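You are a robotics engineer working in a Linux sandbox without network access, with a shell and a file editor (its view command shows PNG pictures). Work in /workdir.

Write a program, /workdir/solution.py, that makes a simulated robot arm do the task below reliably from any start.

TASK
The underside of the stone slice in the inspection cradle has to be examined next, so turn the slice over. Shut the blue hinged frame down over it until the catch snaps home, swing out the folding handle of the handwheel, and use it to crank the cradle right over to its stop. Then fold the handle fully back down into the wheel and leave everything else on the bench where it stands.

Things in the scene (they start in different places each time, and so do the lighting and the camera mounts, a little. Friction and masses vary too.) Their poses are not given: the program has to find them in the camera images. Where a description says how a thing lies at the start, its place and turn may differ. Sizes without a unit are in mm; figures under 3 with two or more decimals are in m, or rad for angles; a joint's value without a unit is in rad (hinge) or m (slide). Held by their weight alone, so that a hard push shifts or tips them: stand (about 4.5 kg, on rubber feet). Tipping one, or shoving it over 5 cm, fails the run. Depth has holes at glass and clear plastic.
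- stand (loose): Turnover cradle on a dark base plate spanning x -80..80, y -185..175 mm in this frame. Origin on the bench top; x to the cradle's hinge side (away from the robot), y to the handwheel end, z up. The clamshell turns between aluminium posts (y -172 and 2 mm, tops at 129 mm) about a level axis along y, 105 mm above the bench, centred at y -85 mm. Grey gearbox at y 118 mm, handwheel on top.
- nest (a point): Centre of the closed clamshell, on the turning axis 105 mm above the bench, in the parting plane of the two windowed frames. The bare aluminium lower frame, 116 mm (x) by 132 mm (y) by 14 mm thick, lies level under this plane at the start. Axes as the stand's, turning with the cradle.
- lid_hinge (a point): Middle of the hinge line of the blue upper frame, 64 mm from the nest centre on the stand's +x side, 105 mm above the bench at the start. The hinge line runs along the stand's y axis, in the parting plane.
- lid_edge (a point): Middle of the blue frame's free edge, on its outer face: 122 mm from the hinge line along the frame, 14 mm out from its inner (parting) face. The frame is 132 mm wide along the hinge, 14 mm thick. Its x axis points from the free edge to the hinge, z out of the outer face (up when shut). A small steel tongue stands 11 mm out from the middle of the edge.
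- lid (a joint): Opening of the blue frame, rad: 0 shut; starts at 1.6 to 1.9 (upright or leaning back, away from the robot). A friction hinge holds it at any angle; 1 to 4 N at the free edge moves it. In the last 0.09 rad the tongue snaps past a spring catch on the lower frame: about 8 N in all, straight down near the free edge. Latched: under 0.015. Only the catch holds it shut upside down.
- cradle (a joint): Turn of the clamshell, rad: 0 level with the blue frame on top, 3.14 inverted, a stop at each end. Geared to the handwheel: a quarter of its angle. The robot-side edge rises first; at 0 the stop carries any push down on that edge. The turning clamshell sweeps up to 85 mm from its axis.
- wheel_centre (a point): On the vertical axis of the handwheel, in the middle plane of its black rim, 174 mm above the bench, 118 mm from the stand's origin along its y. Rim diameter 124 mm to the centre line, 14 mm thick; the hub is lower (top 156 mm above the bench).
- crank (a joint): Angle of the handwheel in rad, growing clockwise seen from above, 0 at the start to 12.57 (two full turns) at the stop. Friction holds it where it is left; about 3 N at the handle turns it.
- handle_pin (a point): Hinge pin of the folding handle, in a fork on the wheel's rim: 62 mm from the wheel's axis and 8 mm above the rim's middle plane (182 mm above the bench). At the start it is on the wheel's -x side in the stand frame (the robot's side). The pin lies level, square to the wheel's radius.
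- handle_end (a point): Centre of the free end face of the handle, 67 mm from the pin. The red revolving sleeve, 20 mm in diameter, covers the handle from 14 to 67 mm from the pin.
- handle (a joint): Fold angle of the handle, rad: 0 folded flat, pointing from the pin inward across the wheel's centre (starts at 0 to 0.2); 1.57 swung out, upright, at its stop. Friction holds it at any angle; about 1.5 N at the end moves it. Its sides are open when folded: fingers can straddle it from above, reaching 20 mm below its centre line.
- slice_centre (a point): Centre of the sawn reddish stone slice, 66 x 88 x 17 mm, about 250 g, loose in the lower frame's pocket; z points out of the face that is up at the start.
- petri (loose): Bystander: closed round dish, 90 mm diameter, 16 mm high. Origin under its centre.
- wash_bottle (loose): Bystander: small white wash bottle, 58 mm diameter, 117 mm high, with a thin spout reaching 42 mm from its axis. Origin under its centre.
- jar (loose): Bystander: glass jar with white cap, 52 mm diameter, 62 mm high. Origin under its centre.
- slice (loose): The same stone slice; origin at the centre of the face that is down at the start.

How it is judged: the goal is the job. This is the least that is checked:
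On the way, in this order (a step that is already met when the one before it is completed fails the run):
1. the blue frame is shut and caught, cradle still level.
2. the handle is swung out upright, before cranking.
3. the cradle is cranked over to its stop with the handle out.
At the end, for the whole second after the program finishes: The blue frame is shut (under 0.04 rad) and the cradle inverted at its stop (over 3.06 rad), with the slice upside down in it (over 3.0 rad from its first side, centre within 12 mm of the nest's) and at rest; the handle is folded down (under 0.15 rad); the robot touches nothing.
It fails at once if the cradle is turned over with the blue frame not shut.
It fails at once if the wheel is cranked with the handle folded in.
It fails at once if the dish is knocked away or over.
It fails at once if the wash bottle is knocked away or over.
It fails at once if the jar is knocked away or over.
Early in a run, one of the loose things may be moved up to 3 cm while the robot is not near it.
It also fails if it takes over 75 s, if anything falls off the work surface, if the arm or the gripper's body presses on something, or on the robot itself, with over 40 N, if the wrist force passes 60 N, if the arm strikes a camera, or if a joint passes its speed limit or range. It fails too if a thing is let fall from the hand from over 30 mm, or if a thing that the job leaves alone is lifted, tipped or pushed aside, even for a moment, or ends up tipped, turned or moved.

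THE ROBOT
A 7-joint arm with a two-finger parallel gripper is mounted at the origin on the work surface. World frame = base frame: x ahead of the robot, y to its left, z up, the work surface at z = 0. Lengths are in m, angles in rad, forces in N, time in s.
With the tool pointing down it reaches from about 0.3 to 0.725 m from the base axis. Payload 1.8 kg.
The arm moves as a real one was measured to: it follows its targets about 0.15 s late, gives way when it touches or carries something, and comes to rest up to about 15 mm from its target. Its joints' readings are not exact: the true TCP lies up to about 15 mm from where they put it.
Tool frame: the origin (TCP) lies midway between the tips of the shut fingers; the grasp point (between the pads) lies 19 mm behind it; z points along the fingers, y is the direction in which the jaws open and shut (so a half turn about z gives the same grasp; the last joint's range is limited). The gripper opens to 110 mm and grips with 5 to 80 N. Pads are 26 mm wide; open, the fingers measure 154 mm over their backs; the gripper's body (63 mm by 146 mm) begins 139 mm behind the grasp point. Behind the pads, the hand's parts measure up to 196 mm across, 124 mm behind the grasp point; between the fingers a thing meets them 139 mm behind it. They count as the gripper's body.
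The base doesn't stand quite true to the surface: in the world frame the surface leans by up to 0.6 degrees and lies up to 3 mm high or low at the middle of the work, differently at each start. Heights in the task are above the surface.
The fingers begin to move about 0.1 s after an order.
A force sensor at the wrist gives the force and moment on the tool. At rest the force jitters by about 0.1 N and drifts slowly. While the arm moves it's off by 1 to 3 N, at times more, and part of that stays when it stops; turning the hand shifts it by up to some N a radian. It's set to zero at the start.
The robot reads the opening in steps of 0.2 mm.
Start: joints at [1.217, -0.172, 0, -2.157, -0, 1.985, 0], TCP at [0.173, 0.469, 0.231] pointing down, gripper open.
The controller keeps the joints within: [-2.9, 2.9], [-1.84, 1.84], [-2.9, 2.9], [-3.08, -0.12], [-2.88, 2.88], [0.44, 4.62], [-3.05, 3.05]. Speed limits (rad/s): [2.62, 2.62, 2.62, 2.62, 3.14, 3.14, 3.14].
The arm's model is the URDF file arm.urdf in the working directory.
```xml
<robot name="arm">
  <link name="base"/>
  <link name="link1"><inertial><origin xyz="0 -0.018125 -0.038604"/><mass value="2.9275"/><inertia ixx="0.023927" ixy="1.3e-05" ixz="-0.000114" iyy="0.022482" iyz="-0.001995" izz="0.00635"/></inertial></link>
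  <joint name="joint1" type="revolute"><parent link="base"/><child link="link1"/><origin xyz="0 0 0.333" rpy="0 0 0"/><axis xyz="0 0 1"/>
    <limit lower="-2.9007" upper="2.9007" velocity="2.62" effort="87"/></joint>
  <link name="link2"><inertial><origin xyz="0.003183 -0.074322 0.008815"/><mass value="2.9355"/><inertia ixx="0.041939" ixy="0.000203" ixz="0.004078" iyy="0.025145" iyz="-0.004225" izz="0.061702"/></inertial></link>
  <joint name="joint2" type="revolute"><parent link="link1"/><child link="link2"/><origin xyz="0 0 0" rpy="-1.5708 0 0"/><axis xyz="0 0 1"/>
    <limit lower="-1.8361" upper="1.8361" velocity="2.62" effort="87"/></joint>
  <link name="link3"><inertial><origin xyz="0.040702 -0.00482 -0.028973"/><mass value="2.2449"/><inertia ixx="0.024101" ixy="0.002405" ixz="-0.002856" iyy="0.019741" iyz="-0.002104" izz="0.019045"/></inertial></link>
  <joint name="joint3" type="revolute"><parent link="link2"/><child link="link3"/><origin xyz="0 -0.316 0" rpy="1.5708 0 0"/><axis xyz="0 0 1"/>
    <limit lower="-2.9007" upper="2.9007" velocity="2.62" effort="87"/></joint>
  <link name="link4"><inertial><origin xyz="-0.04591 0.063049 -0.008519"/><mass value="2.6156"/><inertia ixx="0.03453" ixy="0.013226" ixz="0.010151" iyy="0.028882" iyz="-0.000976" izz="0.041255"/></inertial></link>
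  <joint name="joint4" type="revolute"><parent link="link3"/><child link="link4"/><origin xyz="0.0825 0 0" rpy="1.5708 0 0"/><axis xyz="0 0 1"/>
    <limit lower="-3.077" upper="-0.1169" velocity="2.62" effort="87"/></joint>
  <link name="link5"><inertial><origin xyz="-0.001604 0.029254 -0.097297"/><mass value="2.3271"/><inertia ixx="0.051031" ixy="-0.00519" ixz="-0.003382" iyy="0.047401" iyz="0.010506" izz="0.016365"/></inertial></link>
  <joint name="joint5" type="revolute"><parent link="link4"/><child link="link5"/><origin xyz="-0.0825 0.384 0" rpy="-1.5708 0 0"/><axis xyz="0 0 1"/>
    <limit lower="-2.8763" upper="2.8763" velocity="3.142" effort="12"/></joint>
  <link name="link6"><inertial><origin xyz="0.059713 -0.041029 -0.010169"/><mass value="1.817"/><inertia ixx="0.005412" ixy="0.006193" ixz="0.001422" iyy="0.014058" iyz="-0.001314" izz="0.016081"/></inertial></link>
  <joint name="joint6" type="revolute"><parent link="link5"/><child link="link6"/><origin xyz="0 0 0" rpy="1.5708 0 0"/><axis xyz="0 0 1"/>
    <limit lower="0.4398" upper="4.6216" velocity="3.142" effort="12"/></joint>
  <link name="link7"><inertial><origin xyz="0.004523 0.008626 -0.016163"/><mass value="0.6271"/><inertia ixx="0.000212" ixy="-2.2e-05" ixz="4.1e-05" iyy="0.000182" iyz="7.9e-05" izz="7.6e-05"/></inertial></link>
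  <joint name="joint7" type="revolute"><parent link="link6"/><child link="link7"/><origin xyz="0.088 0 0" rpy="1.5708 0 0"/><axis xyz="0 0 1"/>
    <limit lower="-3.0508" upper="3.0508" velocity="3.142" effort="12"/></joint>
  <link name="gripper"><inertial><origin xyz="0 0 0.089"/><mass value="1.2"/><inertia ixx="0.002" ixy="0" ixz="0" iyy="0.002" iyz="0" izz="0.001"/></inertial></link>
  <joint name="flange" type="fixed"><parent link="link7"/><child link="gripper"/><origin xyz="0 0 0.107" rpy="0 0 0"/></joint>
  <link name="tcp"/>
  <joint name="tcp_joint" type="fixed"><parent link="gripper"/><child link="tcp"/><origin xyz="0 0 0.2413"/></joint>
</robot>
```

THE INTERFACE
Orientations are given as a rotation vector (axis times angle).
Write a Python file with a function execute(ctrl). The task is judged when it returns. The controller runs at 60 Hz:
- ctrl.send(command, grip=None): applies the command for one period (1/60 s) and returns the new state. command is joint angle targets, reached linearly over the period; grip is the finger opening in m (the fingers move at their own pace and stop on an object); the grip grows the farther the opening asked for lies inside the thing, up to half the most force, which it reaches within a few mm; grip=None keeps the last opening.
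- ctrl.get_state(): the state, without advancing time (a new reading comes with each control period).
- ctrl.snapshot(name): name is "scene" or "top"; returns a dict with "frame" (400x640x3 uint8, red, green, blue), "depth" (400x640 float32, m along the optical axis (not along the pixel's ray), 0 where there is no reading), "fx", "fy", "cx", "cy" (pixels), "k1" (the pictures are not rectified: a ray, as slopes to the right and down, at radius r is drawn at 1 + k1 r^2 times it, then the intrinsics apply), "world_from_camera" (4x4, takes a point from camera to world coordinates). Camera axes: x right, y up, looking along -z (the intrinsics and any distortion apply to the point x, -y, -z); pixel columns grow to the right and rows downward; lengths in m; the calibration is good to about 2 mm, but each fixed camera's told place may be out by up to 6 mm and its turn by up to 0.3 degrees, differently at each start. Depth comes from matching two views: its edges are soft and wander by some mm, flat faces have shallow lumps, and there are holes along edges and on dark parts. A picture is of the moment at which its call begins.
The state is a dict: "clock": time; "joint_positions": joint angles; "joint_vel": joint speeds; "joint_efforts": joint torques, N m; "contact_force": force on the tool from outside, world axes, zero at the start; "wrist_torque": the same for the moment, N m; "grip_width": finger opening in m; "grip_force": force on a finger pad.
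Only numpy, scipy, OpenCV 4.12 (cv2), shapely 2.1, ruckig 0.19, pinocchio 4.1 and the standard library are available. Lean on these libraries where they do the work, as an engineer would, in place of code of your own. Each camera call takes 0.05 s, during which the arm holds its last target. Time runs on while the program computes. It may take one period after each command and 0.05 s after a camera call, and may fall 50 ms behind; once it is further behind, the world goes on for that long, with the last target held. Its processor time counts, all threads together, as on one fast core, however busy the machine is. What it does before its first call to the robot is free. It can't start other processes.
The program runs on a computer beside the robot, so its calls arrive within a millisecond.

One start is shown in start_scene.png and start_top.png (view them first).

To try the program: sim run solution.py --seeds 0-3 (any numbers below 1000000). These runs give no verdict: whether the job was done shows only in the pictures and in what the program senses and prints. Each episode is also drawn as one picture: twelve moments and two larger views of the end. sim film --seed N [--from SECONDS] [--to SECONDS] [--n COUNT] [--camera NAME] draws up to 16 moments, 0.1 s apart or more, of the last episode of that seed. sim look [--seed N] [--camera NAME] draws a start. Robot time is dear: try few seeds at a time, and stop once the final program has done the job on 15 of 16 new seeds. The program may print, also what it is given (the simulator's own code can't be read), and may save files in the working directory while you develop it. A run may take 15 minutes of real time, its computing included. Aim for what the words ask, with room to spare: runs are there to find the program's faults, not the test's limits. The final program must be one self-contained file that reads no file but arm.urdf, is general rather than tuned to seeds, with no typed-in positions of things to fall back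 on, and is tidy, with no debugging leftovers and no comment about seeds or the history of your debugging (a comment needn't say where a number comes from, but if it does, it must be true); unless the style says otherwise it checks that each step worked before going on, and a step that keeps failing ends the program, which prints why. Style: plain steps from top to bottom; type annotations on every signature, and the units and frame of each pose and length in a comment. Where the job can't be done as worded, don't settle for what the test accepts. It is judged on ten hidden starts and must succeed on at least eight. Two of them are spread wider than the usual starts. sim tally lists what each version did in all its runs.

View /workdir/start_scene.png

View /workdir/start_top.png

```bash
cd /workdir; ls -la; sim --help; cat arm.urdf | head -5; nproc; python -V
```

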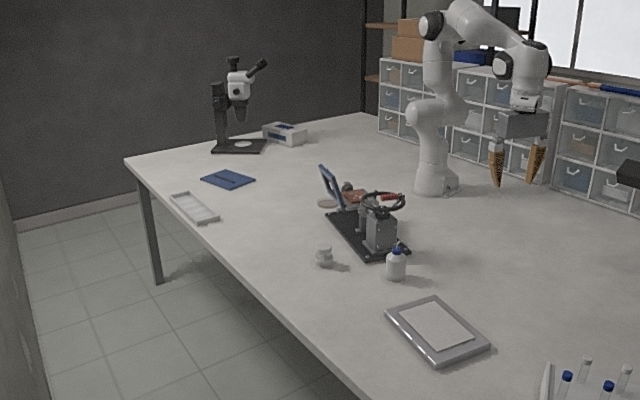

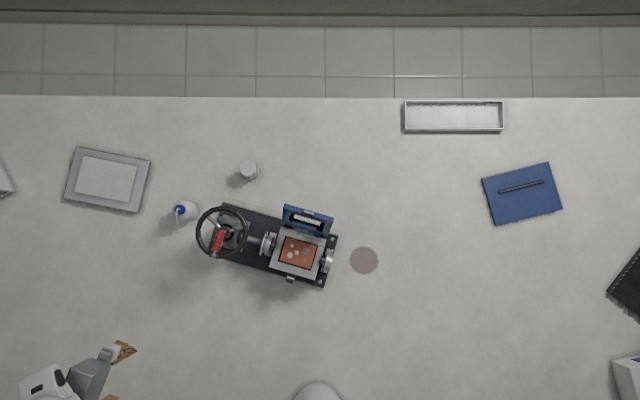

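```text
total 644
drwxr-xr-x  3 agent agent   4096 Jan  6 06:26 .
drwxr-xr-x 23 root  root    4096 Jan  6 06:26 ..
-rw-r--r--  1 agent agent   3548 Jan  1  1970 arm.urdf
drwxr-xr-x  2 agent agent   4096 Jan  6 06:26 pics
-rw-r--r--  1 agent agent 351532 Jan  1  1970 start_scene.png
-rw-r--r--  1 agent agent 290088 Jan  1  1970 start_top.png
usage: sim [-h] {run,look,film,tally} ...

positional arguments:
  {run,look,film,tally}

options:
  -h, --help            show this help message and exit
<robot name="arm">
  <link name="base"/>
  <link name="link1"><inertial><origin xyz="0 -0.018125 -0.038604"/><mass value="2.9275"/><inertia ixx="0.023927" ixy="1.3e-05" ixz="-0.000114" iyy="0.022482" iyz="-0.001995" izz="0.00635"/></inertial></link>
  <joint name="joint1" type="revolute"><parent link="base"/><child link="link1"/><origin xyz="0 0 0.333" rpy="0 0 0"/><axis xyz="0 0 1"/>
    <limit lower="-2.9007" upper="2.9007" velocity="2.62" effort="87"/></joint>
4
Python 3.13.15
```

```bash
cd /workdir; for c in run look film tally; do sim $c --help; done; ls pics; python -c "import matplotlib; print(matplotlib.__version__)"; python -c "import PIL; print(1)"
python -c "
import cv2
a=cv2.imread('start_top.png')[170:320,160:400];b=cv2.imread('start_scene.png')[150:300,290:530]
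import numpy as np
cv2.imwrite('z.png',cv2.resize(np.vstack([a,b]),None,fx=4,fy=4,interpolation=cv2.INTER_CUBIC))"
```

View /workdir/z.png

```text
usage: sim run [-h] [--seeds SEEDS] [--film] program

positional arguments:
  program

options:
  -h, --help     show this help message and exit
  --seeds SEEDS
  --film
usage: sim look [-h] [--seed SEED] [--camera CAMERA]

options:
  -h, --help       show this help message and exit
  --seed SEED
  --camera CAMERA
usage: sim film [-h] [--seed SEED] [--from START] [--to STOP] [--n N]
                [--camera CAMERA]

options:
  -h, --help       show this help message and exit
  --seed SEED
  --from START
  --to STOP
  --n N
  --camera CAMERA
usage: sim tally [-h] [program]

positional arguments:
  program

options:
  -h, --help  show this help message and exit
1
Traceback (most recent call last):
  File "<string>", line 1, in <module>
    import matplotlib; print(matplotlib.__version__)
    ^^^^^^^^^^^^^^^^^
ModuleNotFoundError: No module named 'matplotlib'
```

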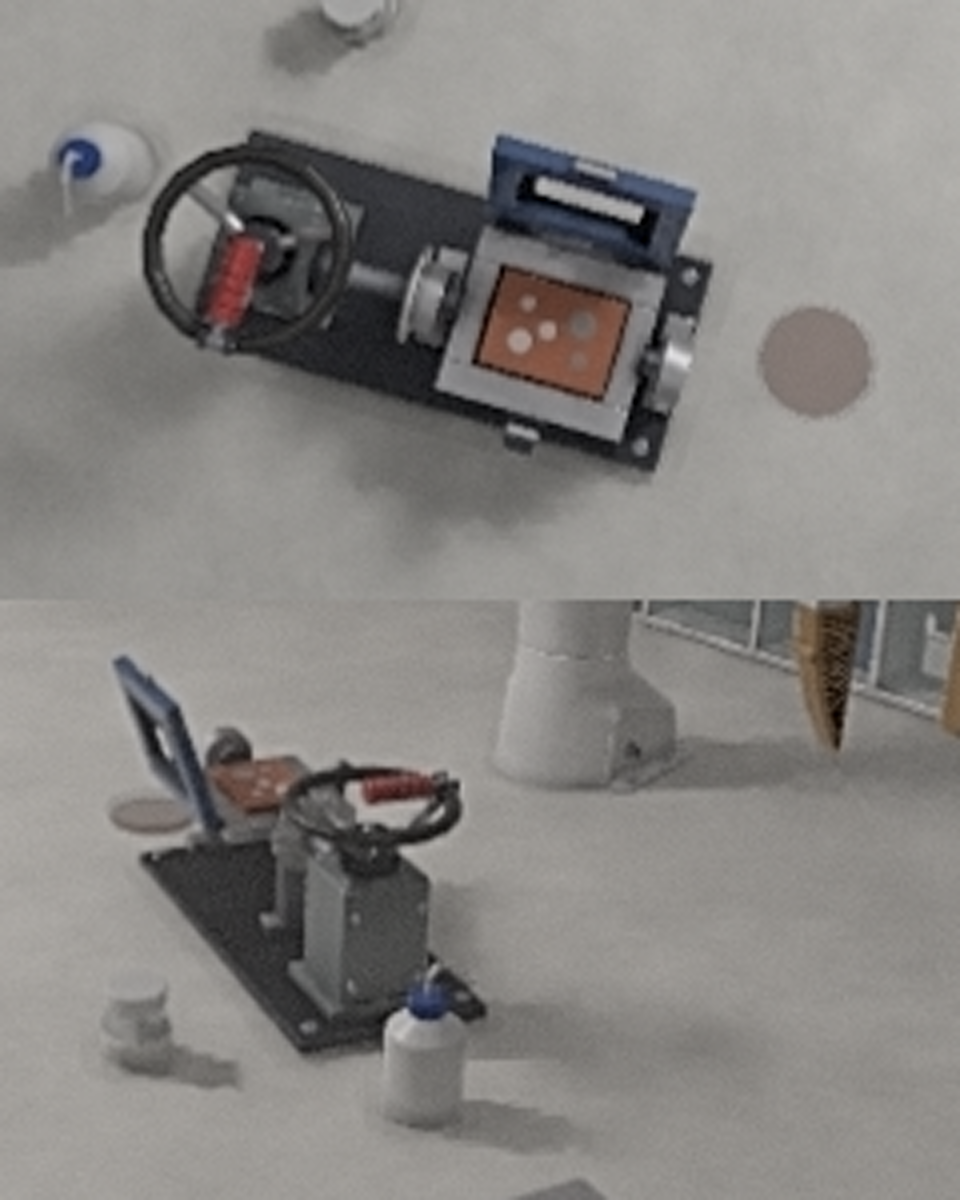

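```bash
cd /workdir; mkdir -p data; cat > cap.py <<'E'
import numpy as np, pickle, time
def execute(ctrl):
    s=ctrl.get_state(); d={'state':s}
    for n in ('top','scene'):
        d[n]=[ctrl.snapshot(n) for _ in range(3)]
    pickle.dump(d,open('data/cap_%d.pkl'%time.time_ns(),'wb'))
    print(s)
    for n in ('top','scene'):
        print({k:v for k,v in d[n][0].items() if k not in('frame','depth')})
E
time sim run cap.py --seeds 0-5; ls data pics
```

```text
seed 0: ran (1.6 s)
  peaks (forces smoothed over 0.04 s; joint_speed as a share of its limit): {'wrist_N': 0.05, 'joint_speed': 0.0}
  printed:
    {'clock': 0.0, 'joint_positions': array([ 1.21699323e+00, -1.67850366e-01,  1.27878857e-05, -2.15612487e+00,
           -2.61374438e-07,  1.98537243e+00,  1.23584396e-05]), 'joint_vel': array([-0.00128018, -0.00073534, -0.0013109 ,  0.00016015,  0.00069248,
            0.00244743,  0.00020962]), 'joint_efforts': array([ -0.06698243, -28.20652169,  -0.22219844,  25.47102277,
             0.73265581,   2.66580787,  -0.04932916]), 'contact_force': array([0., 0., 0.]), 'wrist_torque': array([-0.00293435, -0.00189805, -0.00441373]), 'grip_force': 0.0, 'grip_width': 0.11046600000000001}
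    {'fx': 431.09384140730316, 'fy': 431.09384140730316, 'cx': 316.3582551447951, 'cy': 201.07964666077908, 'k1': 0.03477206079810186, 'world_from_camera': array([[-0.00733363,  0.99245129, -0.12242003,  0.47026459],
           [-0.99996662, -0.0077193 , -0.00267642,  0.00227107],
           [-0.00360121,  0.12239632,  0.99247477,  1.28431849],
           [ 0.        ,  0.        ,  0.        ,  1.        ]])}
    {'fx': 476.57001597282544, 'fy': 476.57001597282544, 'cx': 312.8072384938322, 'cy': 192.09942772216783, 'k1': -0.10752723101189203, 'world_from_camera': array([[-0.83198167, -0.22176301,  0.5085545 ,  1.39883747],
           [ 0.55467085, -0.35249154,  0.75371743,  1.21626857],
           [ 0.01211451,  0.90915944,  0.41627197,  0.80110633],
           [ 0.        ,  0.        ,  0.        ,  1.        ]])}
seed 1: ran (1.6 s)
  peaks (forces smoothed over 0.04 s; joint_speed as a share of its limit): {'wrist_N': 0.1, 'joint_speed': 0.0}
  printed:
    {'clock': 0.0, 'joint_positions': array([ 1.21700139e+00, -1.67825169e-01,  1.56791611e-06, -2.15613032e+00,
            2.16292858e-06,  1.98540236e+00, -3.42861969e-06]), 'joint_vel': array([-1.05348125e-03, -6.15081869e-05,  1.73196876e-03,  1.25770314e-03,
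            6.27576977e-04,  1.52830866e-03,  6.62060884e-04]), 'joint_efforts': array([ -0.22161577, -27.95075733,  -0.3985494 ,  25.54308095,
             0.73551748,   2.69666241,  -0.04978277]), 'contact_force': array([0., 0., 0.]), 'wrist_torque': array([ 0.00435552, -0.00996522,  0.00294831]), 'grip_force': 0.0, 'grip_width': 0.11046600000000001}
    {'fx': 431.09384140730316, 'fy': 431.09384140730316, 'cx': 316.3582551447951, 'cy': 201.07964666077908, 'k1': 0.03477206079810186, 'world_from_camera': array([[-2.00504063e-02,  9.92142685e-01, -1.23494425e-01,
             4.63332630e-01],
           [-9.99795432e-01, -2.02254337e-02, -1.63663242e-04,
             2.07067470e-02],
           [-2.66010560e-03,  1.23465881e-01,  9.92345253e-01,
             1.30381147e+00],
           [ 0.00000000e+00,  0.00000000e+00,  0.00000000e+00,
             1.00000000e+00]])}
    {'fx': 476.57001597282544, 'fy': 476.57001597282544, 'cx': 312.8072384938322, 'cy': 192.09942772216783, 'k1': -0.10752723101189203, 'world_from_camera': array([[-0.82550392, -0.21371506,  0.52236879,  1.40769259],
           [ 0.56423774, -0.33444162,  0.75484076,  1.19970544],
           [ 0.01338102,  0.91786419,  0.39666897,  0.74608754],
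           [ 0.        ,  0.        ,  0.        ,  1.        ]])}
seed 2: ran (1.6 s)
  peaks (forces smoothed over 0.04 s; joint_speed as a share of its limit): {'wrist_N': 0.06, 'joint_speed': 0.0}
  printed:
    {'clock': 0.0, 'joint_positions': array([ 1.21701209e+00, -1.67846722e-01,  6.81481440e-06, -2.15612629e+00,
           -6.56731240e-06,  1.98539700e+00,  1.93730203e-06]), 'joint_vel': array([ 9.91163471e-04,  4.26850605e-04,  8.19287597e-04, -9.71642585e-04,
            8.40992225e-04,  6.21977290e-05,  2.23139539e-04]), 'joint_efforts': array([ -0.02916693, -28.26166317,  -0.18870417,  25.45702144,
             0.73715315,   2.66040017,  -0.06063645]), 'contact_force': array([0., 0., 0.]), 'wrist_torque': array([ 0.00109692,  0.00572271, -0.0031168 ]), 'grip_force': 0.0, 'grip_width': 0.11046600000000001}
    {'fx': 431.09384140730316, 'fy': 431.09384140730316, 'cx': 316.3582551447951, 'cy': 201.07964666077908, 'k1': 0.03477206079810186, 'world_from_camera': array([[ 0.01447696,  0.99154681, -0.12893928,  0.46166547],
           [-0.99969981,  0.01690247,  0.01773688,  0.02787476],
           [ 0.01976634,  0.1286438 ,  0.99149386,  1.30731403],
           [ 0.        ,  0.        ,  0.        ,  1.        ]])}
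    {'fx': 476.57001597282544, 'fy': 476.57001597282544, 'cx': 312.8072384938322, 'cy': 192.09942772216783, 'k1': -0.10752723101189203, 'world_from_camera': array([[-0.82734319, -0.24734277,  0.50430625,  1.41662559],
           [ 0.56127484, -0.32925349,  0.75931726,  1.22143864],
           [-0.02176705,  0.91127037,  0.4112329 ,  0.78686264],
           [ 0.        ,  0.        ,  0.        ,  1.        ]])}
seed 3: ran (1.6 s)
  peaks (forces smoothed over 0.04 s; joint_speed as a share of its limit): {'wrist_N': 0.04, 'joint_speed': 0.0}
  printed:
    {'clock': 0.0, 'joint_positions': array([ 1.21700433e+00, -1.67846090e-01, -1.42773767e-06, -2.15612718e+00,
            1.30695195e-05,  1.98538788e+00,  4.55143180e-06]), 'joint_vel': array([ 2.59223164e-04,  7.14152572e-04, -4.12008873e-04, -7.27056313e-04,
           -1.95816313e-04, -1.02457884e-03, -7.43367836e-05]), 'joint_efforts': array([  0.22790416, -28.22854322,   0.10129404,  25.45395851,
             0.75265928,   2.66921479,  -0.04754896]), 'contact_force': array([0., 0., 0.]), 'wrist_torque': array([-0.00289879, -0.00402983, -0.00616232]), 'grip_force': 0.0, 'grip_width': 0.11046600000000001}
    {'fx': 431.09384140730316, 'fy': 431.09384140730316, 'cx': 316.3582551447951, 'cy': 201.07964666077908, 'k1': 0.03477206079810186, 'world_from_camera': array([[ 0.02341676,  0.99399916, -0.10685186,  0.46402183],
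           [-0.99967052,  0.0221575 , -0.01295731,  0.01638651],
           [-0.01051198,  0.10712007,  0.99419052,  1.30530044],
           [ 0.        ,  0.        ,  0.        ,  1.        ]])}
    {'fx': 476.57001597282544, 'fy': 476.57001597282544, 'cx': 312.8072384938322, 'cy': 192.09942772216783, 'k1': -0.10752723101189203, 'world_from_camera': array([[-0.8290491 , -0.24169069,  0.50424517,  1.40945285],
           [ 0.55899968, -0.3355931 ,  0.75821938,  1.20917084],
           [-0.01403337,  0.91047399,  0.41332818,  0.78806733],
           [ 0.        ,  0.        ,  0.        ,  1.        ]])}
seed 4: ran (1.6 s)
  peaks (forces smoothed over 0.04 s; joint_speed as a share of its limit): {'wrist_N': 0.1, 'joint_speed': 0.0}
  printed:
    {'clock': 0.0, 'joint_positions': array([ 1.21700337e+00, -1.67824126e-01,  4.48792752e-06, -2.15611762e+00,
            3.86719778e-06,  1.98539805e+00, -1.29560578e-05]), 'joint_vel': array([-0.00017465, -0.00099158, -0.00045025,  0.00014344,  0.00032901,
            0.00012878,  0.00025186]), 'joint_efforts': array([ -0.14649271, -27.96067985,  -0.32838265,  25.53501814,
             0.72867831,   2.7080952 ,  -0.06362909]), 'contact_force': array([0., 0., 0.]), 'wrist_torque': array([ 0.01144599, -0.00822099,  0.01229169]), 'grip_force': 0.0, 'grip_width': 0.11046600000000001}
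    {'fx': 431.09384140730316, 'fy': 431.09384140730316, 'cx': 316.3582551447951, 'cy': 201.07964666077908, 'k1': 0.03477206079810186, 'world_from_camera': array([[ 0.01187037,  0.99165443, -0.12837673,  0.46128111],
           [-0.99985104,  0.01016243, -0.013951  ,  0.00919761],
           [-0.01252995,  0.12852321,  0.99162734,  1.3099917 ],
           [ 0.        ,  0.        ,  0.        ,  1.        ]])}
    {'fx': 476.57001597282544, 'fy': 476.57001597282544, 'cx': 312.8072384938322, 'cy': 192.09942772216783, 'k1': -0.10752723101189203, 'world_from_camera': array([[-0.82187343, -0.22580454,  0.52300705,  1.41936469],
           [ 0.56966017, -0.32033639,  0.75688301,  1.23787959],
           [-0.00336943,  0.91999832,  0.39190782,  0.77462316],
           [ 0.        ,  0.        ,  0.        ,  1.        ]])}
seed 5: ran (1.6 s)
  peaks (forces smoothed over 0.04 s; joint_speed as a share of its limit): {'wrist_N': 0.04, 'joint_speed': 0.0}
  printed:
    {'clock': 0.0, 'joint_positions': array([ 1.21700500e+00, -1.67857025e-01,  2.28507731e-06, -2.15613953e+00,
            5.49024725e-06,  1.98537445e+00, -1.53494895e-05]), 'joint_vel': array([-0.00071665, -0.00131036,  0.00085859, -0.00011112,  0.00084892,
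           -0.00183429, -0.00072723]), 'joint_efforts': array([ -0.08573004, -28.29754495,  -0.25204793,  25.43601361,
             0.72580291,   2.65510349,  -0.04485911]), 'contact_force': array([0., 0., 0.]), 'wrist_torque': array([-0.00096732,  0.0025892 ,  0.00415052]), 'grip_force': 0.0, 'grip_width': 0.11046600000000001}
    {'fx': 431.09384140730316, 'fy': 431.09384140730316, 'cx': 316.3582551447951, 'cy': 201.07964666077908, 'k1': 0.03477206079810186, 'world_from_camera': array([[-0.01614159,  0.99290445, -0.11781424,  0.46272912],
           [-0.99983365, -0.01502781,  0.01033594,  0.02072118],
           [ 0.00849211,  0.11796148,  0.99298186,  1.2930361 ],
           [ 0.        ,  0.        ,  0.        ,  1.        ]])}
    {'fx': 476.57001597282544, 'fy': 476.57001597282544, 'cx': 312.8072384938322, 'cy': 192.09942772216783, 'k1': -0.10752723101189203, 'world_from_camera': array([[-0.84179711, -0.19669965,  0.5026797 ,  1.40517154],
           [ 0.53908716, -0.35399055,  0.76424847,  1.20178234],
           [ 0.02761646,  0.91433032,  0.40402648,  0.78694605],
           [ 0.        ,  0.        ,  0.        ,  1.        ]])}
6 run
data:
cap_1799216833886604406.pkl
cap_1799216833924739083.pkl
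cap_1799216833953266142.pkl
cap_1799216834123894771.pkl
cap_1799216839506452961.pkl
cap_1799216840043235309.pkl

pics:

real	0m13.229s
user	0m0.026s
sys	0m0.006s
```

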